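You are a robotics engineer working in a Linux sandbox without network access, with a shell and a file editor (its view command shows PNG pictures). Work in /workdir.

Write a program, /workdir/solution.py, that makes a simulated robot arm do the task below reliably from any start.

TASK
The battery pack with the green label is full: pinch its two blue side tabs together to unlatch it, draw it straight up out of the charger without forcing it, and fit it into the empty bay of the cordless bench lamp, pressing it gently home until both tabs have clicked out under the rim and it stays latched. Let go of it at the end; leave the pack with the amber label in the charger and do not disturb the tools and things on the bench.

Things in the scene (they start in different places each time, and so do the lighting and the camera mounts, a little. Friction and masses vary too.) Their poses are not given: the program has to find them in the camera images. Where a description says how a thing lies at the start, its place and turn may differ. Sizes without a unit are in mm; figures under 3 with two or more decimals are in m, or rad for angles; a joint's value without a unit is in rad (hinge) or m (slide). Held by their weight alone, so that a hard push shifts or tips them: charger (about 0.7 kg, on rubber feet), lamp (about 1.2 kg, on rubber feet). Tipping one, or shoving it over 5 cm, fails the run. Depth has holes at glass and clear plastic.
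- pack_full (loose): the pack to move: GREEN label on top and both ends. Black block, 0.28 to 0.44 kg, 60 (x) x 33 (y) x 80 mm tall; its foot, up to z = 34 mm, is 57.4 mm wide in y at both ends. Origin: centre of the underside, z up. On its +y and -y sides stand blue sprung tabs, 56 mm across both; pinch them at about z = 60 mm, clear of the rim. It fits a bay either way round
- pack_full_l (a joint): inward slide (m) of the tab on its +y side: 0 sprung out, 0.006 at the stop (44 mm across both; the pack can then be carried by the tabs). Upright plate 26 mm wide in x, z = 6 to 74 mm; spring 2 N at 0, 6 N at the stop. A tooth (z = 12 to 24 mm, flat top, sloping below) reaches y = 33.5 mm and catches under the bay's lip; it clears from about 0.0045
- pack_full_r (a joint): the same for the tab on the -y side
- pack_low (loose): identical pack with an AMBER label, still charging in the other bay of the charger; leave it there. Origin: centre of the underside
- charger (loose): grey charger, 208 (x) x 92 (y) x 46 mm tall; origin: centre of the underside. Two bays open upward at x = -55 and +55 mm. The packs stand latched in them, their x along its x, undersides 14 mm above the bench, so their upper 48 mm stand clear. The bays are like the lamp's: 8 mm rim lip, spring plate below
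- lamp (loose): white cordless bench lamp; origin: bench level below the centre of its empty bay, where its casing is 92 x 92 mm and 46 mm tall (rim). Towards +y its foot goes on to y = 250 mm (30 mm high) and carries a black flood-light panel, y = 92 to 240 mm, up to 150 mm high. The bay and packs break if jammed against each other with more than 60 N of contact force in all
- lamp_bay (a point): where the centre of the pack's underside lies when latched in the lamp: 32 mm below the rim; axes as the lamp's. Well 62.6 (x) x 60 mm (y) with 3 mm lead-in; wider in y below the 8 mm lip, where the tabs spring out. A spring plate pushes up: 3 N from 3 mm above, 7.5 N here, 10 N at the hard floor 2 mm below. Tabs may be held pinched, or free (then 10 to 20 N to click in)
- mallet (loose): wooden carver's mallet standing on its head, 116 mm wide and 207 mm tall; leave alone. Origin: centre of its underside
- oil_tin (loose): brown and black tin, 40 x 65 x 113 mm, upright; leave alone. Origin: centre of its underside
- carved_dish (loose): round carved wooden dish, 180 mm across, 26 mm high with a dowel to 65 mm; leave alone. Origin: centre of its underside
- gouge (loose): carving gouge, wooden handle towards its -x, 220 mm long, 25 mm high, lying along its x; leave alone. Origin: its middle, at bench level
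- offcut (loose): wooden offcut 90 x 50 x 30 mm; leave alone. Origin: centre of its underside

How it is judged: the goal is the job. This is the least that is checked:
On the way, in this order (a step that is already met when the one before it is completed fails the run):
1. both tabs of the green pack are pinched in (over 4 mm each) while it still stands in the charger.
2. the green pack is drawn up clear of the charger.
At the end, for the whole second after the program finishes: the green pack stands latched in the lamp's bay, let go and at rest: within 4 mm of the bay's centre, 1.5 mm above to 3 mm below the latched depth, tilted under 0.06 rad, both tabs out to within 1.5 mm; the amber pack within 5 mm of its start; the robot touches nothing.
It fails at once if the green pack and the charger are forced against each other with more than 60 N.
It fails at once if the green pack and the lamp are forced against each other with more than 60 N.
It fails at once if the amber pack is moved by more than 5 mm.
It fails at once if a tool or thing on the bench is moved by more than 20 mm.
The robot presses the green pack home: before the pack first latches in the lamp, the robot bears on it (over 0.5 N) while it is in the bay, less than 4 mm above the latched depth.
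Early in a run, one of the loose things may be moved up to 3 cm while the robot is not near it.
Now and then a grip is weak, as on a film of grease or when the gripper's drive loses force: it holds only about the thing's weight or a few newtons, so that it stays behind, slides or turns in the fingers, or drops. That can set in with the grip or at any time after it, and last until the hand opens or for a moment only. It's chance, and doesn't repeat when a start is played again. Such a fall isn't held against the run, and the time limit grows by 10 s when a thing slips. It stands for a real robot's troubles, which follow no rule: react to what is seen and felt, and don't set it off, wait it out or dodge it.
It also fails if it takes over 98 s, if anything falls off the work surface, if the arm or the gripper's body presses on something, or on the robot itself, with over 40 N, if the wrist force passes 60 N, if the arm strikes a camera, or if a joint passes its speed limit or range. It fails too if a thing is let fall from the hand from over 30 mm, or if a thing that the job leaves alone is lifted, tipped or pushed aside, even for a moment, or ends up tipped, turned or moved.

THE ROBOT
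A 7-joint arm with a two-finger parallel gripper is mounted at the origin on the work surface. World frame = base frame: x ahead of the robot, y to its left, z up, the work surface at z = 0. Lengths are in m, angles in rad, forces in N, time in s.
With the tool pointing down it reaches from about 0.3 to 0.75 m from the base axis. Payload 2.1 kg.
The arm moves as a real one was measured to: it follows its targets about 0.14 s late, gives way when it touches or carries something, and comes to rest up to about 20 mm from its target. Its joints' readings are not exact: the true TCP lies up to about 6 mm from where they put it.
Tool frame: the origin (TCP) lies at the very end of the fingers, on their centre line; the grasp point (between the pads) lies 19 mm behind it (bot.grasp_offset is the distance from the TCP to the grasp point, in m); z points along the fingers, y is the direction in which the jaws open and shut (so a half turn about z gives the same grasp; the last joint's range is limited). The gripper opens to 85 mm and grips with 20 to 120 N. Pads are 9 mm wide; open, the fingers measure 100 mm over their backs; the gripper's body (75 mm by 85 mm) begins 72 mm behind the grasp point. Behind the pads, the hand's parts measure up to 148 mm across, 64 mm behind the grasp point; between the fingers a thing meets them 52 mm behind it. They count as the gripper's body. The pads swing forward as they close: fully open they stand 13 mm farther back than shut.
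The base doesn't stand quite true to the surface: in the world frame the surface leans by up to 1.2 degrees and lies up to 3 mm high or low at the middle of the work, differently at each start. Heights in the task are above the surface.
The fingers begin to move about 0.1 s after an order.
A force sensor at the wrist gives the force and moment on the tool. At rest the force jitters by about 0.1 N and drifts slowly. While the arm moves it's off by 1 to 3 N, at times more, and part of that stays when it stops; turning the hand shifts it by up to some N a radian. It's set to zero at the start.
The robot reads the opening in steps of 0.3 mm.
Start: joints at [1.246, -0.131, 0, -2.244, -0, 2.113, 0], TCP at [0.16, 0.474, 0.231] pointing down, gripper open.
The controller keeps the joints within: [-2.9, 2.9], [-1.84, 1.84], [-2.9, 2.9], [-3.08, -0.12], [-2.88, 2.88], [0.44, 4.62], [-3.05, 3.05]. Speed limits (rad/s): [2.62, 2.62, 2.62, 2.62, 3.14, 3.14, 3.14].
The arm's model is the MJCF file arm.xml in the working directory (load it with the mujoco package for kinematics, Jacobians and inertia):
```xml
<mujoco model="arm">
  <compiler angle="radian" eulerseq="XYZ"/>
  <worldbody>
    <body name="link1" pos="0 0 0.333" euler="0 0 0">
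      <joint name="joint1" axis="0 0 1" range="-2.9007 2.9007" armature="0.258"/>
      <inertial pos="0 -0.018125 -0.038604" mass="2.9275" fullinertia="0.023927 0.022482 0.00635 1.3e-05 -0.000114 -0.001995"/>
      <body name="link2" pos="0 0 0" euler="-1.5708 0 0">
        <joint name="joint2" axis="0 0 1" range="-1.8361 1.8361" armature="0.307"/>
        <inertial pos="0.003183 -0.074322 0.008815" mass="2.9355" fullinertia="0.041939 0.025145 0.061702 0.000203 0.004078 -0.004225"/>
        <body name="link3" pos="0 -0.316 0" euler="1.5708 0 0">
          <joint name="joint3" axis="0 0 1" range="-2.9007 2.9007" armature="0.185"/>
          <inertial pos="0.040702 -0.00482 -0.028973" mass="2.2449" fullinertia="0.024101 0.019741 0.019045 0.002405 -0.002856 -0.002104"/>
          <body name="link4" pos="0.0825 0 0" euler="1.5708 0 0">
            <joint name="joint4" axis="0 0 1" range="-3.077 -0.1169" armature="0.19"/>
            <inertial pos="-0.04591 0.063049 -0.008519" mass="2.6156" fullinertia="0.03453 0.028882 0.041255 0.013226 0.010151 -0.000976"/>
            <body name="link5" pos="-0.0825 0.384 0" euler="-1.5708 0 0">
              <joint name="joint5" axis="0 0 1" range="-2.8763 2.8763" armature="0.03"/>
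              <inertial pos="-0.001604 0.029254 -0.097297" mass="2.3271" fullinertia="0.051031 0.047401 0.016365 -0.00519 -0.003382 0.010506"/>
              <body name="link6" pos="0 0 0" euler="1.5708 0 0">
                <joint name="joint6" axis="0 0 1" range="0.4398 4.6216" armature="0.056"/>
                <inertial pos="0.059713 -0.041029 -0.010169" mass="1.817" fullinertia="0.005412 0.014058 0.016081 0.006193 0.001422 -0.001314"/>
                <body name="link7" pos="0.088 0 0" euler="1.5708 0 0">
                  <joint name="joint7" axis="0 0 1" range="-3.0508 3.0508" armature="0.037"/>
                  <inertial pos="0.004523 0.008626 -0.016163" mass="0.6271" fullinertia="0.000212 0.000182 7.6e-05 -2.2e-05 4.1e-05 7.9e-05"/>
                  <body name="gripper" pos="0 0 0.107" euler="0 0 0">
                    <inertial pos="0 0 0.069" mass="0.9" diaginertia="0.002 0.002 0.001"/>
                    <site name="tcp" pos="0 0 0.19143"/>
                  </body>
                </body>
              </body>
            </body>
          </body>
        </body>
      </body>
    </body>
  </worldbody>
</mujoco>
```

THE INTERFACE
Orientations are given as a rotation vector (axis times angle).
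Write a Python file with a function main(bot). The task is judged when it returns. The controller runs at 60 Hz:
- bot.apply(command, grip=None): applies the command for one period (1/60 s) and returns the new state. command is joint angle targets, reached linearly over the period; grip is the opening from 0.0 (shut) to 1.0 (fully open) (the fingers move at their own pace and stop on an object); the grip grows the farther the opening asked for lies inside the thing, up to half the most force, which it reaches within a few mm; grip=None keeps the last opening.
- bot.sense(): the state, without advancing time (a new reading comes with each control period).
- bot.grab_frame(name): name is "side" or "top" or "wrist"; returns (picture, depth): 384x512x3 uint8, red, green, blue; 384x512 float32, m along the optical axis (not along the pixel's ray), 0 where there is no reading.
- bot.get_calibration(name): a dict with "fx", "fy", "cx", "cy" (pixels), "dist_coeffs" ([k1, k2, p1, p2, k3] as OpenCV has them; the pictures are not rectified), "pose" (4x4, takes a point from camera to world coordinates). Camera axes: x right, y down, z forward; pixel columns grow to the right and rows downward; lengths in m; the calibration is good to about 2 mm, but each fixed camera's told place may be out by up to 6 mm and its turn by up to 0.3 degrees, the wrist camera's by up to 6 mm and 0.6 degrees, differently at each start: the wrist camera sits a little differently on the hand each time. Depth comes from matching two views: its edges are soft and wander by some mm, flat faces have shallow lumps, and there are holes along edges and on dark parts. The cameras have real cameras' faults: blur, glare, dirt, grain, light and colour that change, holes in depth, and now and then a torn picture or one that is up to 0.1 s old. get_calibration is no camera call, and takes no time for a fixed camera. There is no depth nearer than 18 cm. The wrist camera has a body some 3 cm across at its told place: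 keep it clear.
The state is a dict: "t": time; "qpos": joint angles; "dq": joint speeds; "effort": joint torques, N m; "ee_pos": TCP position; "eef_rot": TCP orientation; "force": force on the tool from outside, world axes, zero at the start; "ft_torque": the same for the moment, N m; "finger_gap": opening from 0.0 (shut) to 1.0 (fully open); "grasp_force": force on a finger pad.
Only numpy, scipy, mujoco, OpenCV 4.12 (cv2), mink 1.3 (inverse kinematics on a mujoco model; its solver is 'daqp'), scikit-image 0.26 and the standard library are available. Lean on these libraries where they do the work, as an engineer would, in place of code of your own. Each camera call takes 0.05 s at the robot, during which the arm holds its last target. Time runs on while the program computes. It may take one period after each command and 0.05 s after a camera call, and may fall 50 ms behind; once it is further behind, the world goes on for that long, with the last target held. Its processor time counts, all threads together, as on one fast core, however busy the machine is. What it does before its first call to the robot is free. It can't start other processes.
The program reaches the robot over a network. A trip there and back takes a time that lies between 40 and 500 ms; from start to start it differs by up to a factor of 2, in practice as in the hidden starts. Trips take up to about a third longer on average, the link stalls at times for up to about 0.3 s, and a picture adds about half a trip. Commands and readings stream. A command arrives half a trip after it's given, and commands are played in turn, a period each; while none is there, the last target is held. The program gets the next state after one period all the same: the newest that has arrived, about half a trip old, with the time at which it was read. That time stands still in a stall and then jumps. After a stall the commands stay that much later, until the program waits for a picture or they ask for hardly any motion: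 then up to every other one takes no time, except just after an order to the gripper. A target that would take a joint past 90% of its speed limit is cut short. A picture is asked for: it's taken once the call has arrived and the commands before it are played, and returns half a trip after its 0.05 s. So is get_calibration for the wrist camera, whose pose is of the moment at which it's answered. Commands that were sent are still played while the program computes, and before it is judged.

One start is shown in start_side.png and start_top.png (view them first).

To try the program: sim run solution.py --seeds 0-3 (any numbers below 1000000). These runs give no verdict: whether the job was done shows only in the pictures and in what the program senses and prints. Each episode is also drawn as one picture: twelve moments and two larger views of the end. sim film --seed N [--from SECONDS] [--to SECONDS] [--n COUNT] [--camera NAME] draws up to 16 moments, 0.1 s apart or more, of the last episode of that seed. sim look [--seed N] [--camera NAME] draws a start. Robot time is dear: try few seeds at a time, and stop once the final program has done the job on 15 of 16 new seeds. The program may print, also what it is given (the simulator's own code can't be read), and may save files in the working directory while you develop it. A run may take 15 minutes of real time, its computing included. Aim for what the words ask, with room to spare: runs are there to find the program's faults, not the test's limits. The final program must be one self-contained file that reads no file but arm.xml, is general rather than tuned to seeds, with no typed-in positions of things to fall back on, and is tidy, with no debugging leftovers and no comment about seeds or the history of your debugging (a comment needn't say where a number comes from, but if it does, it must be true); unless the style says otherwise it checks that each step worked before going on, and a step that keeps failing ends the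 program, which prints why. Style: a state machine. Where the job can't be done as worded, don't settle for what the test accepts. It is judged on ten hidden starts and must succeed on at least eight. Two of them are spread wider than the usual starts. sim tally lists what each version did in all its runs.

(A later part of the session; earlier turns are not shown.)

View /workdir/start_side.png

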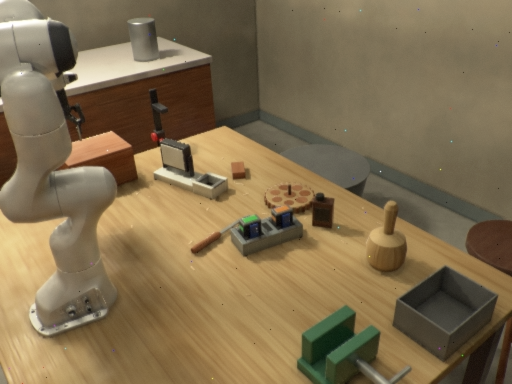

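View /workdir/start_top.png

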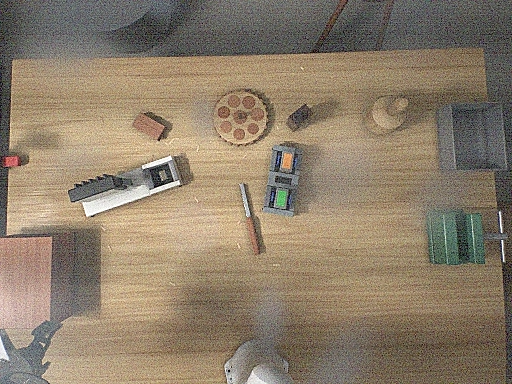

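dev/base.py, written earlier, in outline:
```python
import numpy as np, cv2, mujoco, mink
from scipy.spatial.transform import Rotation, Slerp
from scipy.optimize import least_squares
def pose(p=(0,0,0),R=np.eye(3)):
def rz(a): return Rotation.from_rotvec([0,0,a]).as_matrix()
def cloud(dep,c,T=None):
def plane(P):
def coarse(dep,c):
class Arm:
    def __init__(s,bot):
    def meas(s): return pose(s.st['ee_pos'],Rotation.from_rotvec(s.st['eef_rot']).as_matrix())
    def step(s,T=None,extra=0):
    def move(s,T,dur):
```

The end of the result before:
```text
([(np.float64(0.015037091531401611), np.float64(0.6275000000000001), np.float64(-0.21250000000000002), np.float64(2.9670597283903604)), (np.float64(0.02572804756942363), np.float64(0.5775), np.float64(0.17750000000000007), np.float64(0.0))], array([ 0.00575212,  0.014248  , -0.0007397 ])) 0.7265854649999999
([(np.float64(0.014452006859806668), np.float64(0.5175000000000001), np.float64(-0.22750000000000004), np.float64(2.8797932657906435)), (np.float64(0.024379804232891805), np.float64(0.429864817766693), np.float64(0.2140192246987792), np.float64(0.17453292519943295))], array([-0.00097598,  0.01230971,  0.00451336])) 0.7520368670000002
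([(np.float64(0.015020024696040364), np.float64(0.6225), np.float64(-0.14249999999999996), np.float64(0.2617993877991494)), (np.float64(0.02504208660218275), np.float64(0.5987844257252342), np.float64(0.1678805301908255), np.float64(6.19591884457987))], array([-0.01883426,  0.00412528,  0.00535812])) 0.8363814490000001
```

```bash
cd /workdir; sim run dev/probe1.py --seeds 1-2; cat > dev/v2.py <<'E'
import sys,time,pickle;sys.path.insert(0,'dev')
from base import *
for i in range(2):
    d=pickle.load(open(f'data/p1_{i}.pkl','rb'));t=[]
    for tag,im,dep,c,st in d['shots']:
        P=cloud(dep,c);h=cv2.applyColorMap(np.clip((P[...,2]+.02)/.14*255,0,255).astype(np.uint8),cv2.COLORMAP_TURBO);h[dep==0]=0
        t.append(np.hstack([im[...,::-1],h]))
    cv2.imwrite(f'pics/a{i}.png',np.vstack([np.hstack(t[k:k+2]) for k in range(0,10,2)]))
E
python dev/v2.py; python -c "import matplotlib"
```

```text
seed 1: ran (55.9 s, 0.57 s of it while the program computed)
  peaks (forces smoothed over 0.04 s; joint_speed as a share of its limit): {'wrist_N': 1.11, 'joint_speed': 0.63}
  printed:
    (np.float64(0.015020024696040364), np.float64(0.6225), np.float64(-0.14249999999999996), np.float64(0.2617993877991494)) (np.float64(0.02504208660218275), np.float64(0.5987844257252342), np.float64(0.1678805301908255), np.float64(6.19591884457987)) [-0.01883426  0.00412528  0.00535812]
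seed 2: ran (56.58 s, 0.47 s of it while the program computed)
  peaks (forces smoothed over 0.04 s; joint_speed as a share of its limit): {'wrist_N': 1.13, 'joint_speed': 0.62}
  printed:
    (np.float64(0.015037091531401611), np.float64(0.6275000000000001), np.float64(-0.21250000000000002), np.float64(2.9670597283903604)) (np.float64(0.02572804756942363), np.float64(0.5775), np.float64(0.17750000000000007), np.float64(0.0)) [ 0.00575212  0.014248   -0.0007397 ]
seed 1 drawn, picture: /workdir/pics/film_5_1.png
seed 2 drawn, picture: /workdir/pics/film_5_2.png
2 run
Traceback (most recent call last):
  File "<string>", line 1, in <module>
    import matplotlib
ModuleNotFoundError: No module named 'matplotlib'
```

View /workdir/pics/a0.png

View /workdir/pics/a1.png

```bash
cd /workdir; cat > dev/plot.py <<'E'
import numpy as np,cv2
COL=[(0,0,220),(0,160,0),(220,0,0),(0,160,200),(200,0,200),(180,180,0),(0,0,0)]
def plot(t,panels,fn,W=1800,H=240):
    ims=[];t=np.asarray(t)
    for name,Y in panels:
        Y=np.asarray(Y,float).reshape(len(t),-1);im=np.full((H,W,3),255,np.uint8);lo,hi=np.nanmin(Y),np.nanmax(Y);hi+=1e-9
        fx=lambda x:60+(x-t[0])/(t[-1]-t[0])*(W-70);fy=lambda y:H-20-(y-lo)/(hi-lo)*(H-35)
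        st=10**np.floor(np.log10((hi-lo)/2.5));st*= 1 if (hi-lo)/st<10 else 2 if (hi-lo)/st<18 else 5
        for y in np.arange(np.ceil(lo/st)*st,hi,st):
            cv2.line(im,(60,int(fy(y))),(W,int(fy(y))),(220,)*3);cv2.putText(im,'%g'%round(y,5),(2,int(fy(y))+4),0,.4,(0,0,0))
        for x in np.arange(np.ceil(t[0]),t[-1],1 if t[-1]-t[0]<45 else 2):
            cv2.line(im,(int(fx(x)),0),(int(fx(x)),H-15),(220,)*3);cv2.putText(im,'%g'%x,(int(fx(x))-6,H-4),0,.4,(0,0,0))
        for k in range(Y.shape[1]): cv2.polylines(im,[np.c_[fx(t),fy(Y[:,k])].astype(np.int32)],False,COL[k%7],1,cv2.LINE_AA)
        cv2.putText(im,name,(70,14),0,.5,(0,0,0));ims.append(im)
    cv2.imwrite(fn,np.vstack(ims))
E
cat > dev/v3.py <<'E'
import sys,time,pickle;sys.path.insert(0,'dev')
from base import *;from plot import plot
for i in range(2):
    d=pickle.load(open(f'data/p1_{i}.pkl','rb'));L=d['log'];g=lambda k:np.array([l[k] for l in L])
    t=g('t');n=d['n0']
    plot(t,[('pos err mm',np.clip((g('ee_pos')-g('T')[:,:3,3])*1e3,-25,25)),('q err mrad',np.clip((g('qpos')-g('ref'))*1e3,-40,40)),('force',g('force')),('pos rel',np.clip((g('ee_pos')-g('T')[n,:3,3])*1e3,-25,25)),('q rel',np.clip((g('qpos')-g('ref')[n])*1e3,-60,60)),('gap',np.c_[g('finger_gap'),g('grip')])],f'pics/b{i}.png')
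E
python dev/v3.py
```

View /workdir/pics/b0.png

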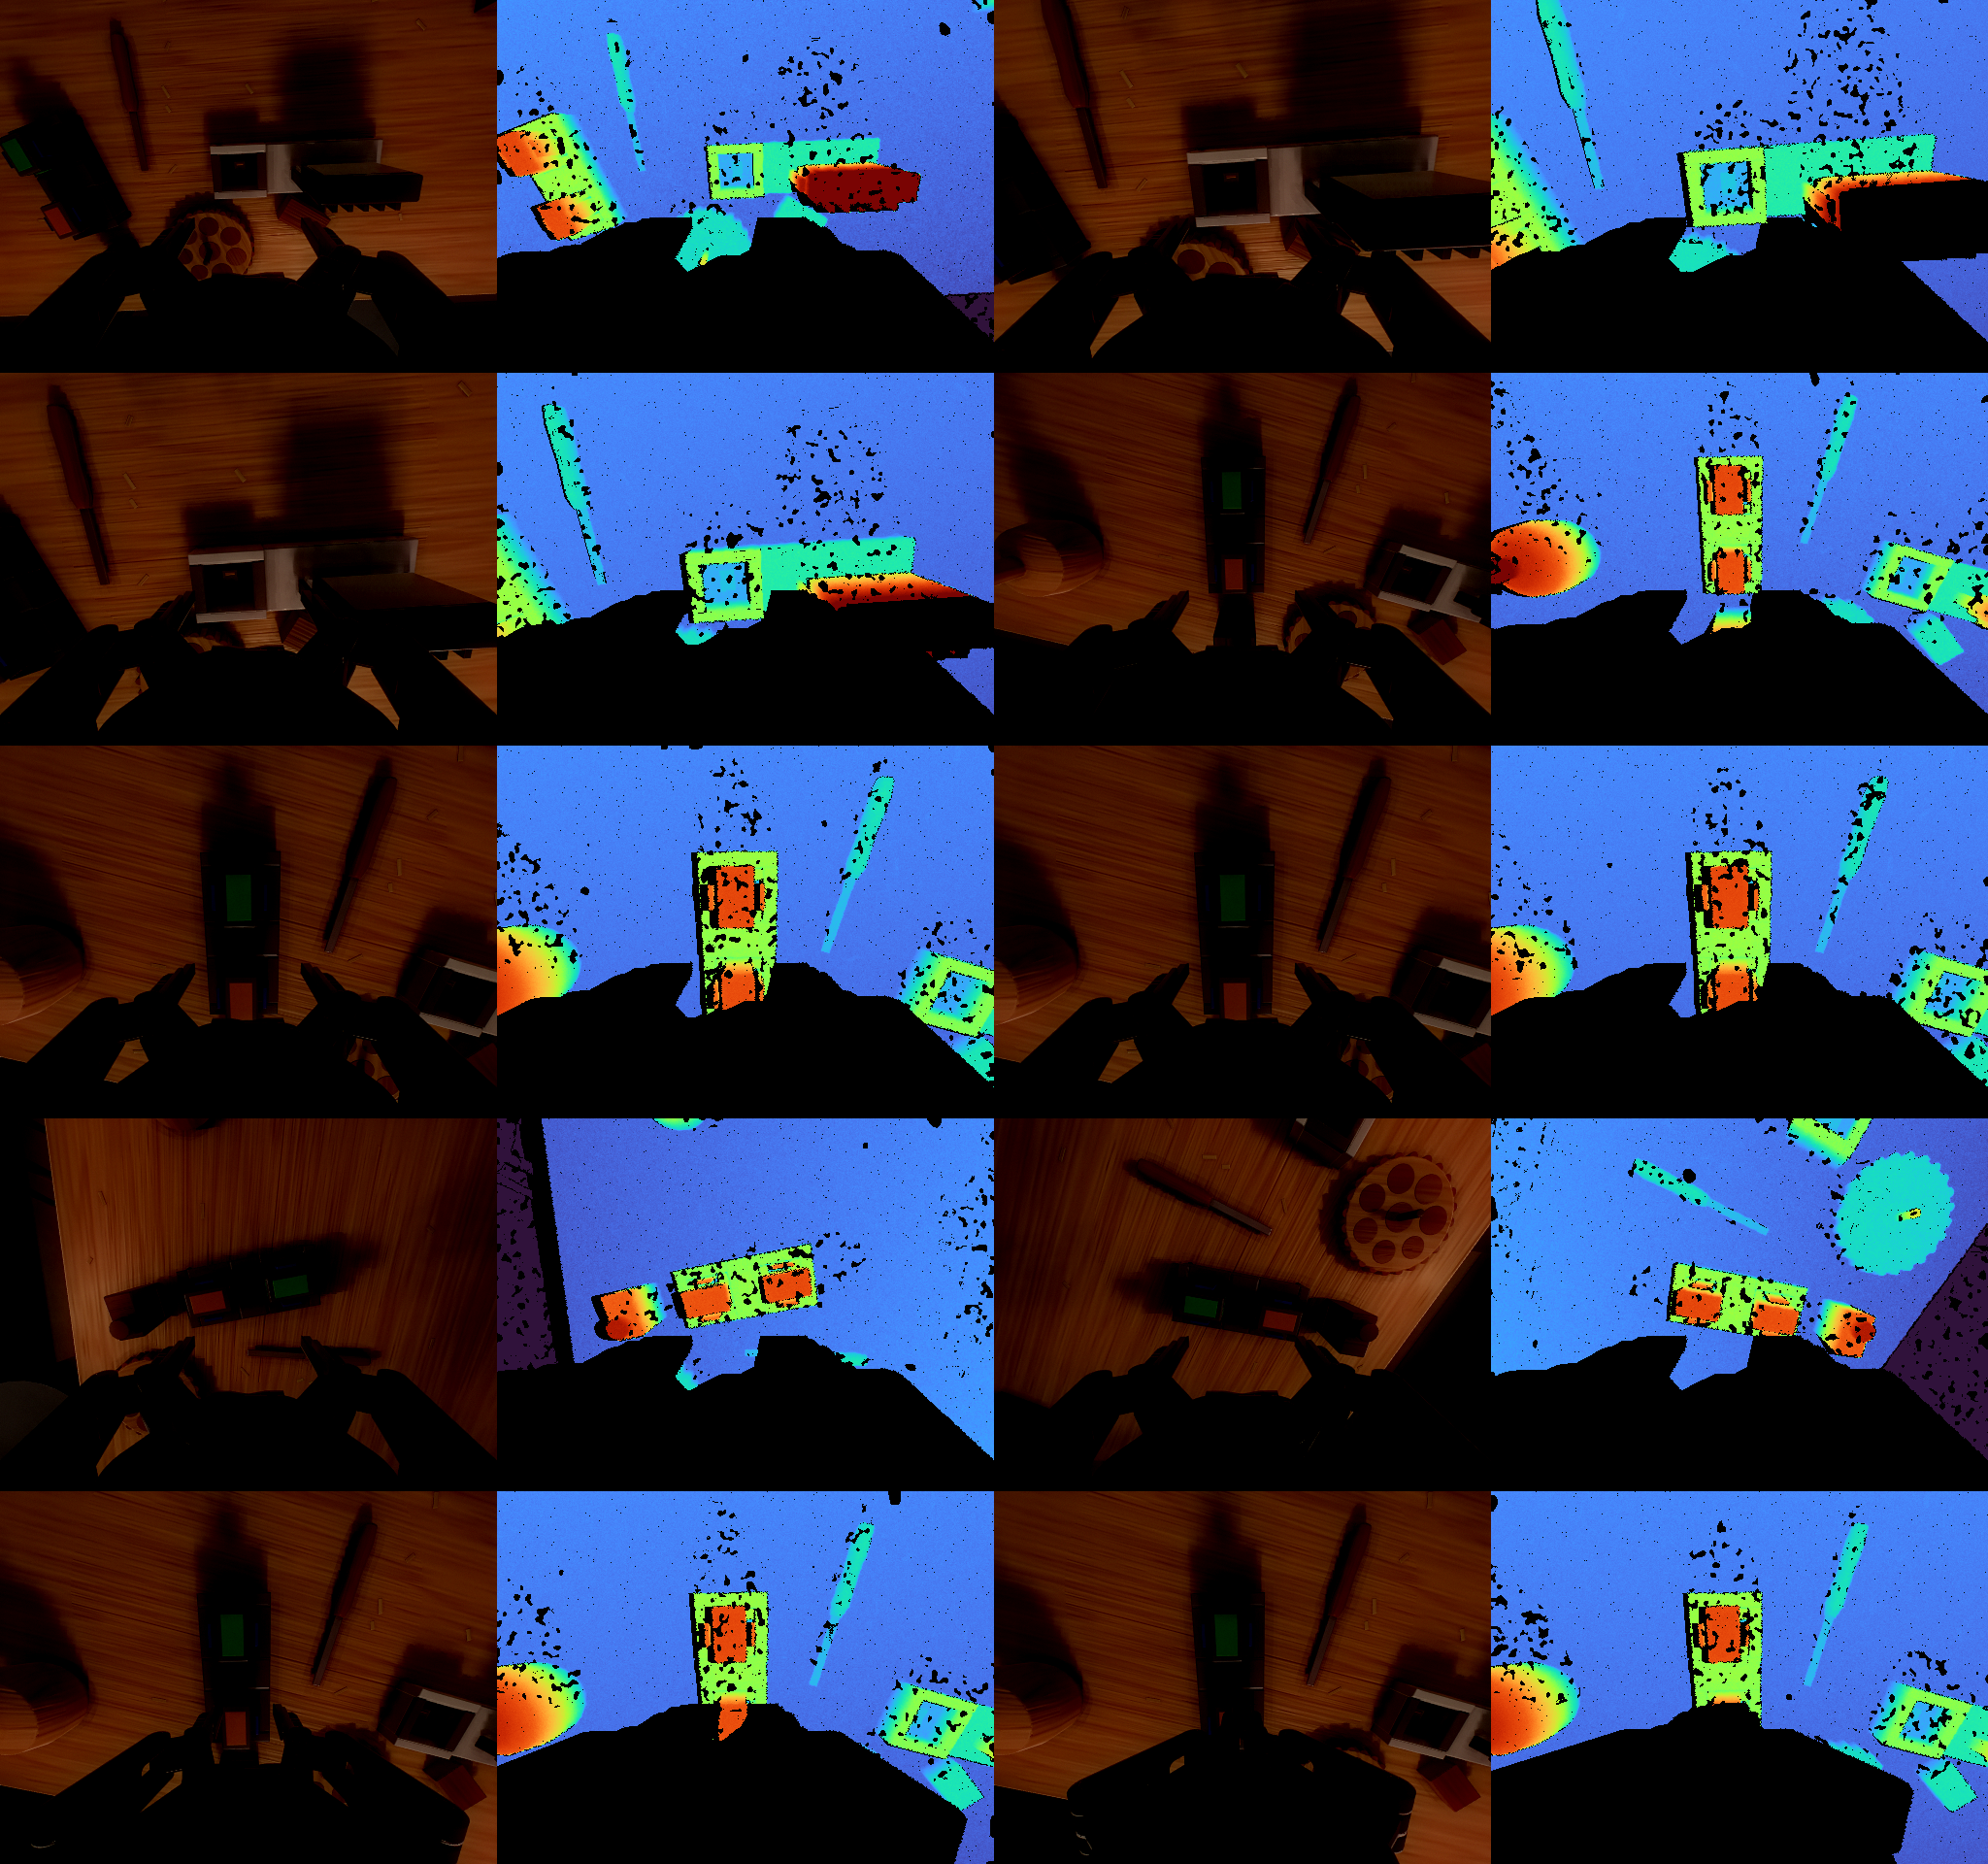

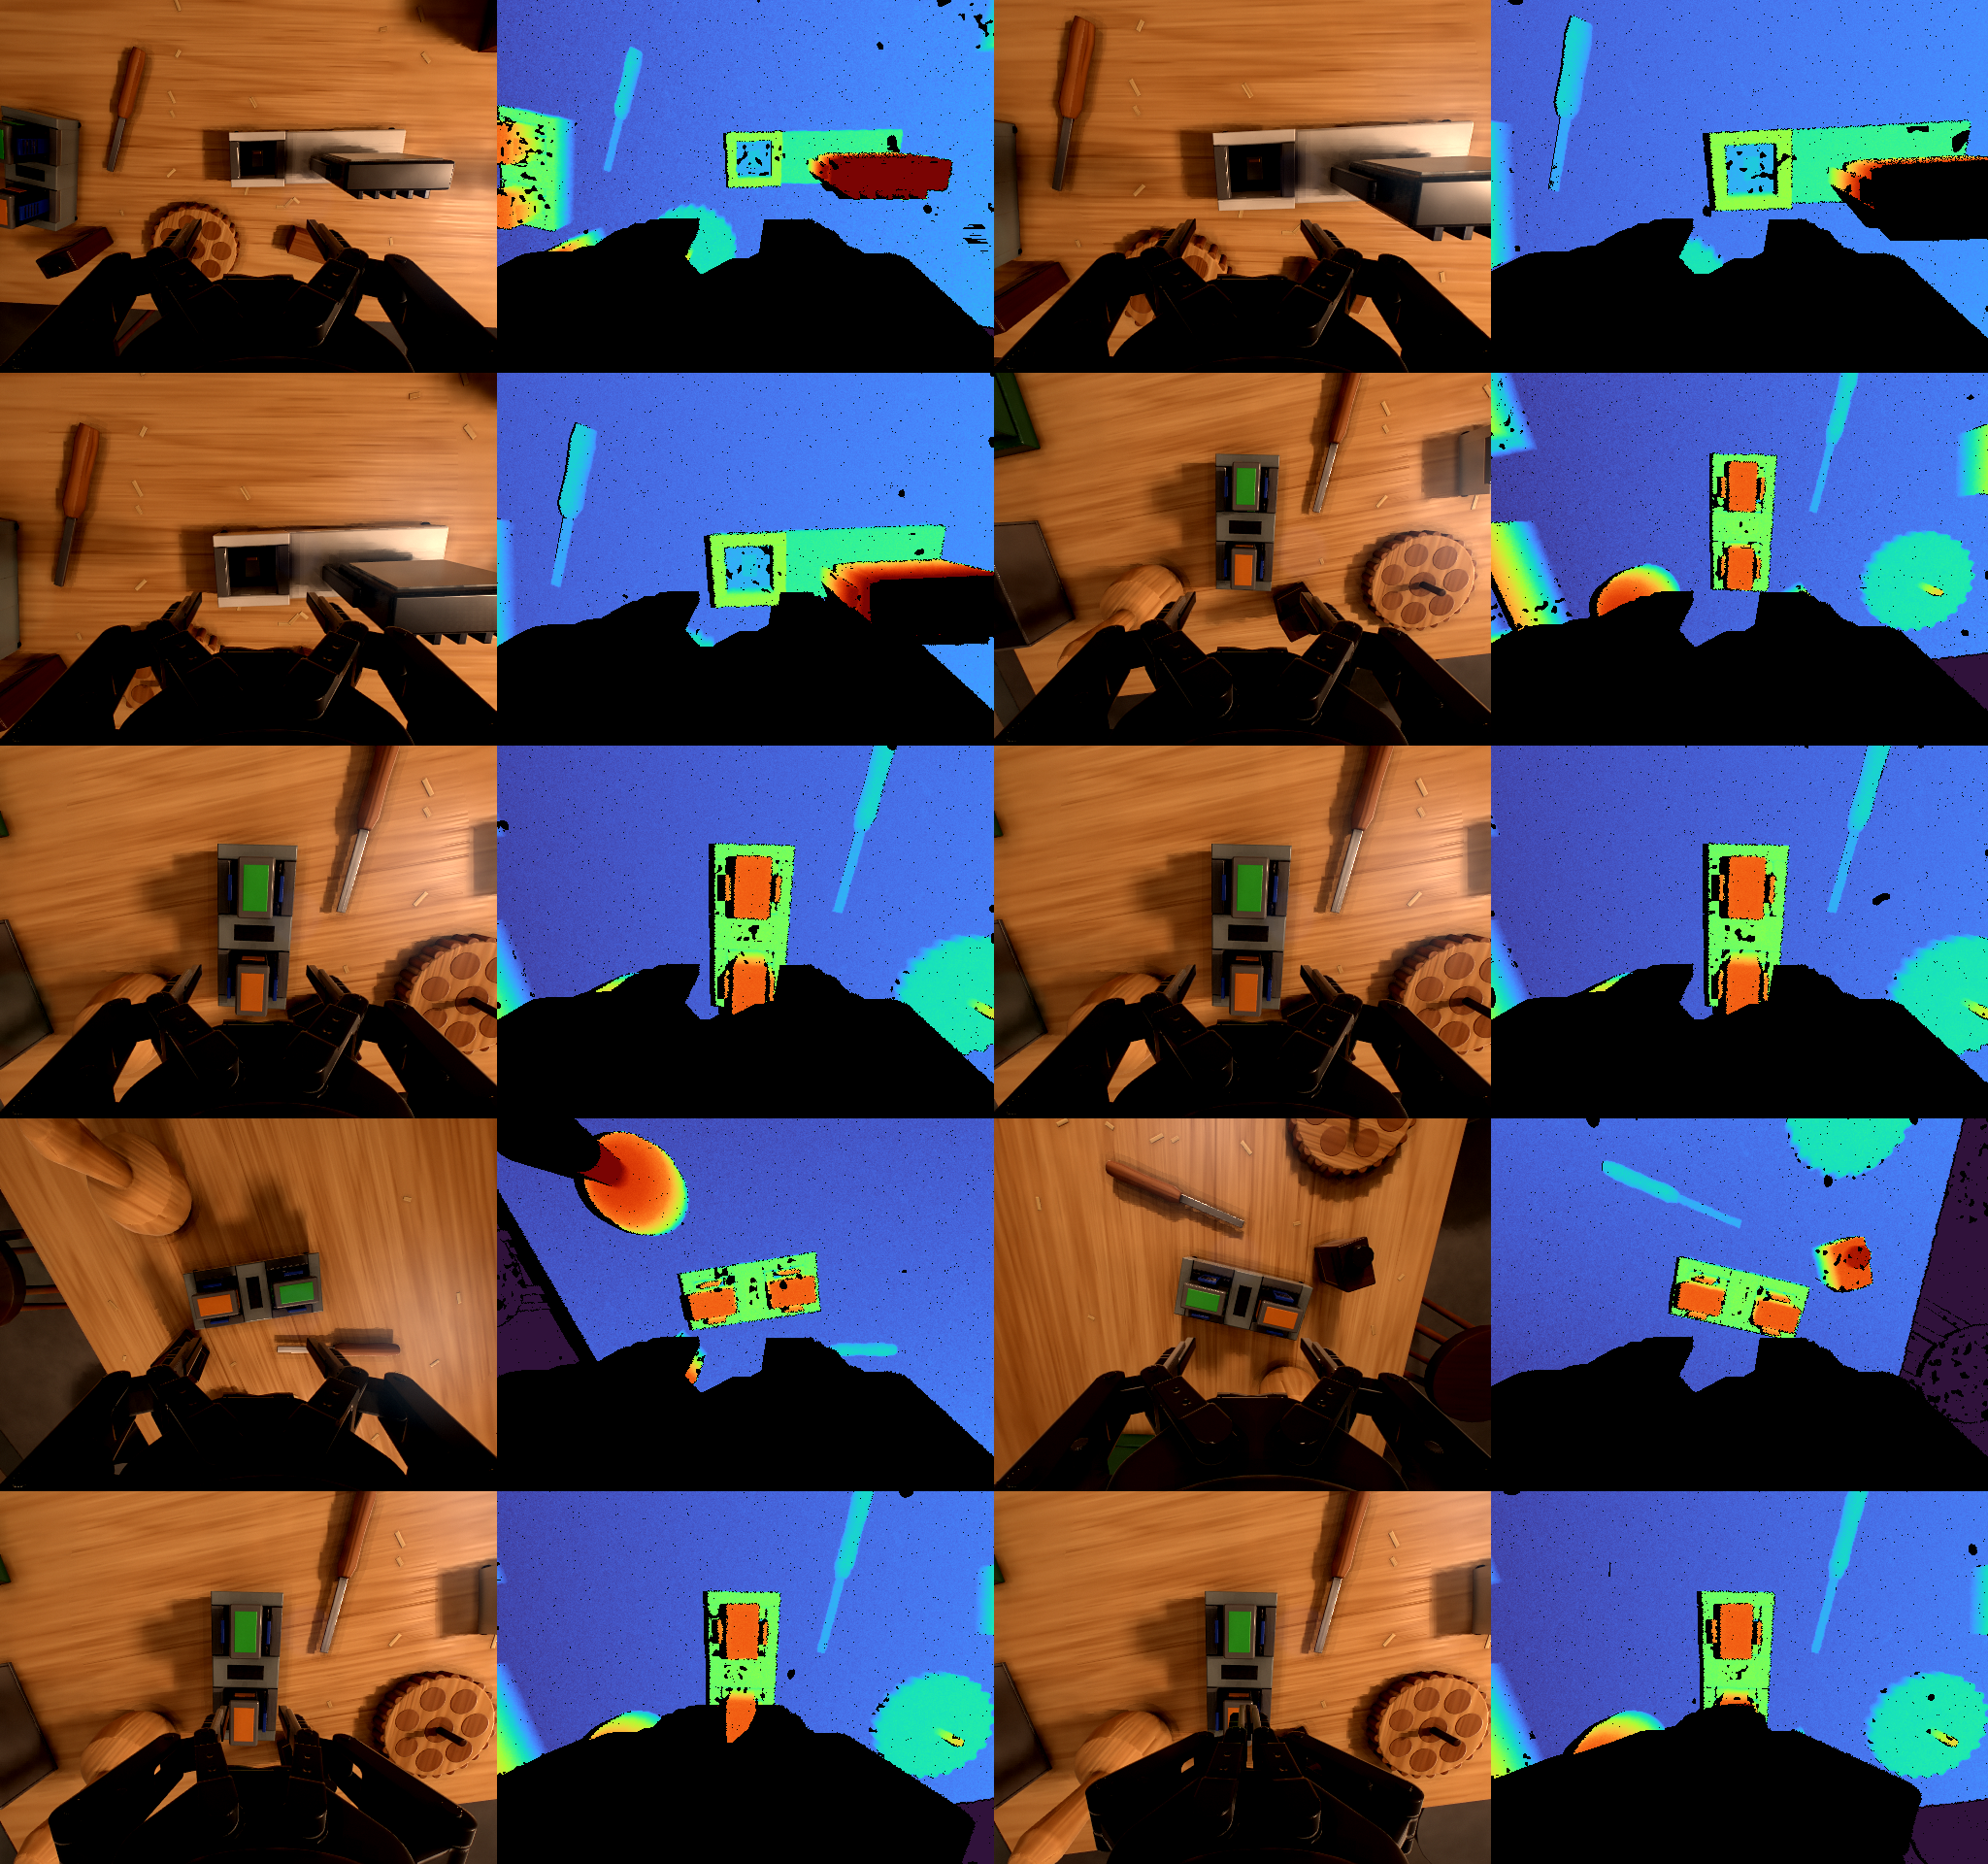

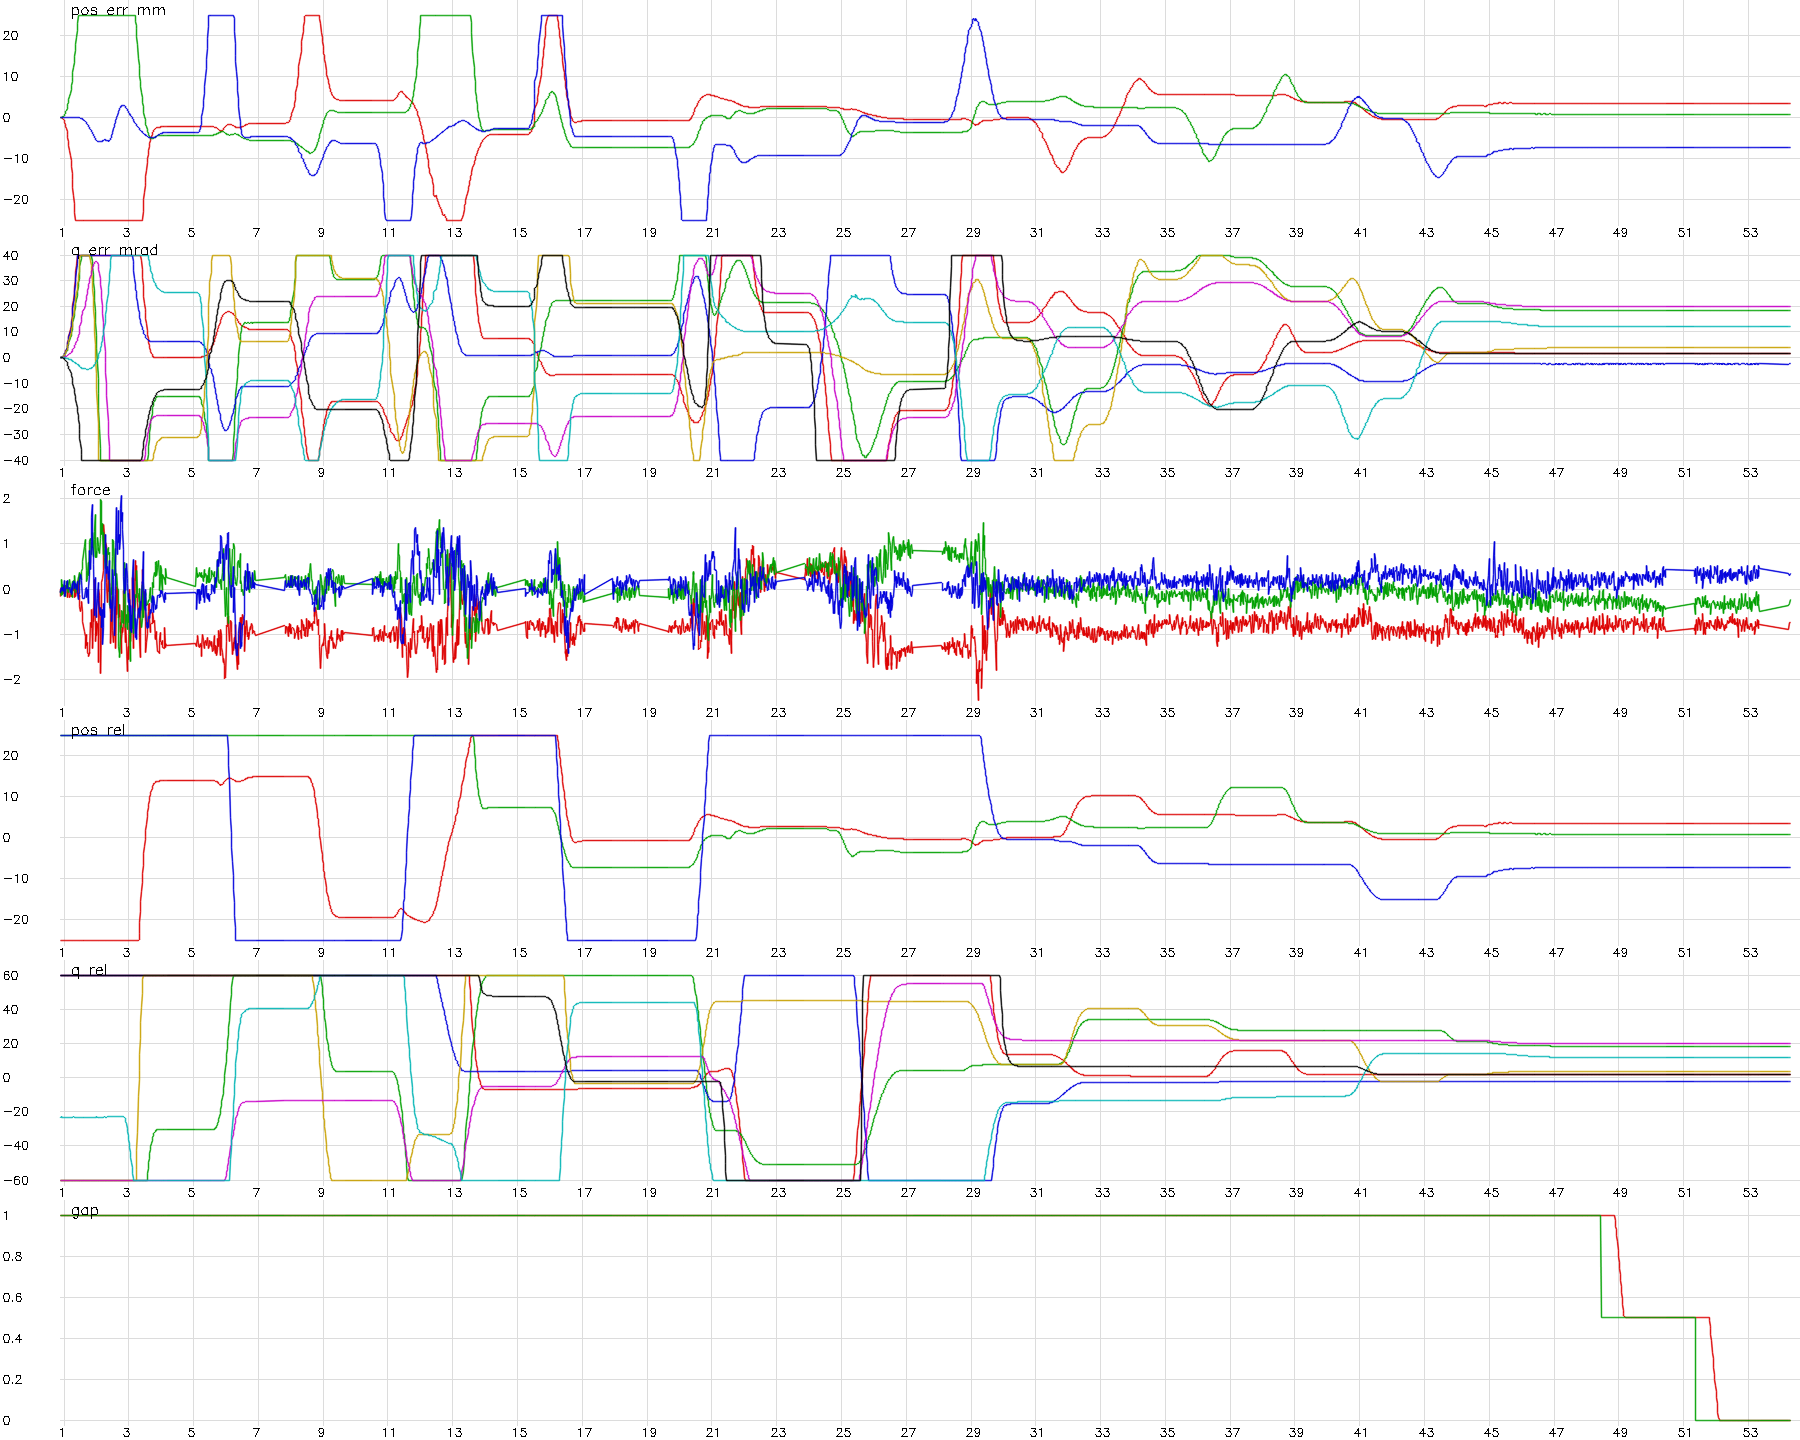

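```bash
cd /workdir; cat > dev/id.py <<'E'
import sys,time,pickle;sys.path.insert(0,'dev')
from base import *;from plot import plot
np.set_printoptions(precision=2,suppress=True,linewidth=160)
m=mujoco.MjModel.from_xml_path('arm.xml');D=mujoco.MjData(m)
for i in range(2):
    d=pickle.load(open(f'data/p1_{i}.pkl','rb'));L=d['log'];g=lambda k:np.array([l[k] for l in L])
    t=g('t');q=g('qpos');dq=g('dq');cmd=g('cmd');ef=g('effort')
    G=[];Js=[]
    for k in range(len(t)):
        D.qpos[:]=q[k];D.qvel[:]=0;mujoco.mj_forward(m,D);G.append(D.qfrc_bias.copy());J=np.zeros((6,7));mujoco.mj_jacBody(m,D,J[:3],J[3:],m.body('gripper').id);Js.append(J)
    G=np.array(G);Js=np.array(Js);tau=ef-G
    print(np.unique(np.round(np.diff(t),3),return_counts=True))
    best=[]
    for lag in range(8,32,2):
        ks=np.arange(40,len(t),2);A=[];b=[]
        for k in ks:
            e=cmd[k-lag]-q[k];J=Js[k]
            A.append(np.c_[np.diag(e),J[:3].T@J[:3]@e,J[3:].T@J[3:]@e,-np.diag(dq[k]),-J[:3].T@J[:3]@dq[k],-J[3:].T@J[3:]@dq[k],np.eye(7)]);b.append(tau[k])
        A=np.vstack(A);b=np.concatenate(b);w=np.linalg.lstsq(A,b,rcond=None)[0];print(lag,np.std(A@w-b).round(3),w)
    n=d['n0']
    plot(t[n-300:],[(f'tau{j+1}, 20*dq',np.c_[tau[n-300:,j],20*dq[n-300:,j]]) for j in range(7)],f'pics/b{i}.png',H=200)
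E
python dev/id.py
```

View /workdir/pics/b0.png

```text
(array([0.  , 0.01, 0.02, 0.03, 0.03, 0.04, 0.05, 0.06, 0.07, 0.09, 0.87, 0.88, 0.88, 0.89, 0.9 , 0.91]), array([  88,  283, 2014,  173,   80,   16,   14,    1,    1,    1,    2,    1,    1,    1,    2,    3]))
8 0.47 [19.25 25.21 26.13  8.15 34.08 12.16  2.59 81.49 -0.61  6.37  5.21  7.83  2.01  7.02  1.64  0.43 19.47 -0.    0.15 -0.93  0.14  0.69 -0.06  0.12 -0.15]
10 0.431 [ 23.54  27.74  30.23   9.85  36.27  14.36   3.03 101.79  -0.33   7.34   5.94   8.69   2.7    7.53   2.22   0.53  22.87   0.08   0.15  -0.83   0.14   0.67
  -0.04   0.12  -0.15]
12 0.383 [ 27.63  30.15  35.24  11.75  38.09  16.94   3.53 129.41   0.33   8.     6.58   9.52   3.41   7.73   2.83   0.61  27.     0.26   0.15  -0.71   0.14   0.63
  -0.02   0.12  -0.15]
14 0.344 [ 31.55  32.64  40.19  14.04  39.47  19.52   4.51 158.88   1.17   8.33   7.14   9.95   4.17   7.58   3.3    0.78  29.95   0.45   0.15  -0.59   0.15   0.59
   0.     0.12  -0.15]
16 0.318 [ 35.44  35.1   43.56  16.7   40.39  21.83   6.28 189.08   2.1    8.34   7.57   9.58   4.9    7.11   3.53   1.08  31.36   0.6    0.15  -0.46   0.15   0.55
   0.01   0.11  -0.14]
18 0.282 [ 38.66  36.29  45.31  19.56  40.22  23.6    8.02 231.9    4.36   7.87   7.58   8.48   5.54   6.23   3.47   1.26  33.3    0.96   0.13  -0.31   0.16   0.49
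   0.02   0.1   -0.13]
20 0.212 [ 40.16  34.96  46.4   22.48  37.9   24.2    8.21 298.92   9.73   6.78   7.05   6.91   6.     4.8    3.05   1.06  36.29   1.7    0.11  -0.12   0.18   0.37
   0.01   0.07  -0.11]
22 0.145 [ 39.84  33.44  46.39  24.46  35.01  24.15   7.18 364.39  15.21   5.18   6.55   4.97   5.98   3.3    2.38   0.69  35.01   2.09   0.08   0.07   0.19   0.25
   0.     0.04  -0.08]
24 0.211 [ 39.04  35.98  44.44  24.11  35.    24.82   6.99 374.51  15.07   3.56   6.41   2.93   5.14   2.22   1.69   0.44  24.73   1.55   0.08   0.14   0.19   0.24
   0.     0.04  -0.08]
26 0.305 [ 39.07  40.72  41.36  22.31  36.83  25.59   7.74 337.84  11.54   2.15   5.92   1.12   3.86   1.19   0.92   0.26  11.05   0.79   0.09   0.09   0.19   0.31
   0.01   0.06  -0.1 ]
28 0.345 [ 39.7   42.74  38.39  20.79  37.24  25.39   7.45 317.15  10.29   0.75   4.83  -0.49   2.71  -0.1    0.02  -0.01   0.01   0.34   0.09   0.06   0.18   0.34
   0.01   0.07  -0.11]
30 0.341 [ 40.13  41.35  36.4   19.94  35.48  24.35   5.68 332.96  12.53  -0.81   3.59  -2.02   1.8   -1.5   -0.92  -0.23 -10.08  -0.03   0.08   0.09   0.18   0.3
  -0.     0.06  -0.1 ]
(array([0.  , 0.01, 0.02, 0.03, 0.03, 0.04, 0.05, 0.06, 0.07, 0.12, 0.15, 0.17, 0.22, 0.94, 0.95, 0.96, 0.97, 0.97, 0.98, 0.99, 1.1 ]), array([ 165,  320, 1870,  172,   76,   33,   23,    6,    2,    1,    1,    1,    1,    1,    1,    3,    1,    1,    1,    1,    1]))
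8 0.514 [14.32 19.93 18.77  7.43 28.89  9.83  2.19 62.27 -0.62  5.02  3.05  5.4   1.4   5.94  1.17  0.26 18.68  0.06 -0.6  -1.64 -0.51  0.49 -0.12  0.12 -0.15]
10 0.487 [17.75 22.33 22.68  8.94 31.71 11.6   2.75 73.77 -0.69  5.99  3.85  6.52  2.01  6.83  1.65  0.42 20.33  0.04 -0.59 -1.57 -0.51  0.48 -0.09  0.12 -0.15]
12 0.46 [22.14 25.03 26.67 10.8  34.52 13.62  3.57 87.25 -0.79  7.07  4.69  7.45  2.7   7.55  2.14  0.64 21.87 -0.01 -0.59 -1.48 -0.5   0.47 -0.06  0.12 -0.15]
14 0.425 [ 27.23  27.73  30.49  12.96  37.13  16.     4.62 107.06  -0.76   8.08   5.45   8.07   3.44   8.03   2.65   0.88  24.28  -0.01  -0.59  -1.37  -0.49   0.45
  -0.03   0.12  -0.15]
16 0.375 [ 32.18  29.99  34.4   15.3   39.18  18.78   5.74 138.61  -0.16   8.71   6.01   8.42   4.15   8.11   3.18   1.08  28.26   0.13  -0.59  -1.23  -0.47   0.41
  -0.01   0.11  -0.15]
18 0.316 [ 36.24  31.62  38.36  17.73  40.27  21.57   6.92 181.33   1.37   8.79   6.35   8.4    4.77   7.67   3.55   1.23  32.63   0.46  -0.59  -1.06  -0.43   0.34
   0.01   0.1   -0.15]
20 0.269 [ 39.24  33.13  41.22  20.04  40.49  23.81   8.56 225.55   3.4    8.33   6.61   7.71   5.17   6.78   3.6    1.38  34.71   0.8   -0.59  -0.88  -0.4    0.27
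   0.01   0.09  -0.14]
22 0.255 [ 41.24  35.07  41.94  21.74  40.46  25.39  10.44 262.84   4.9    7.42   6.83   6.31   5.19   5.71   3.29   1.45  33.15   0.92  -0.59  -0.72  -0.37   0.21
   0.02   0.08  -0.14]
24 0.252 [ 41.94  36.75  40.98  22.46  40.07  26.41  10.92 299.02   6.19   6.07   6.83   4.46   4.81   4.47   2.71   1.2   29.24   0.91  -0.59  -0.57  -0.34   0.15
   0.02   0.07  -0.13]
26 0.24 [ 41.18  37.51  39.43  22.17  38.93  26.85   9.33 338.97   8.11   4.4    6.54   2.49   4.1    3.03   1.93   0.7   23.37   0.88  -0.6   -0.42  -0.31   0.07
   0.01   0.05  -0.12]
28 0.248 [ 39.67  38.59  37.88  20.87  37.9   26.89   7.42 361.09   9.39   2.71   6.03   0.66   3.11   1.58   1.05   0.27  13.97   0.69  -0.6   -0.33  -0.3    0.02
   0.     0.04  -0.12]
30 0.3 [ 38.72  40.92  36.38  18.95  37.93  26.66   6.99 343.05   8.68   1.22   5.11  -0.82   1.97   0.22   0.14  -0.01   2.28   0.35  -0.61  -0.35  -0.32   0.04
  -0.     0.05  -0.12]
```

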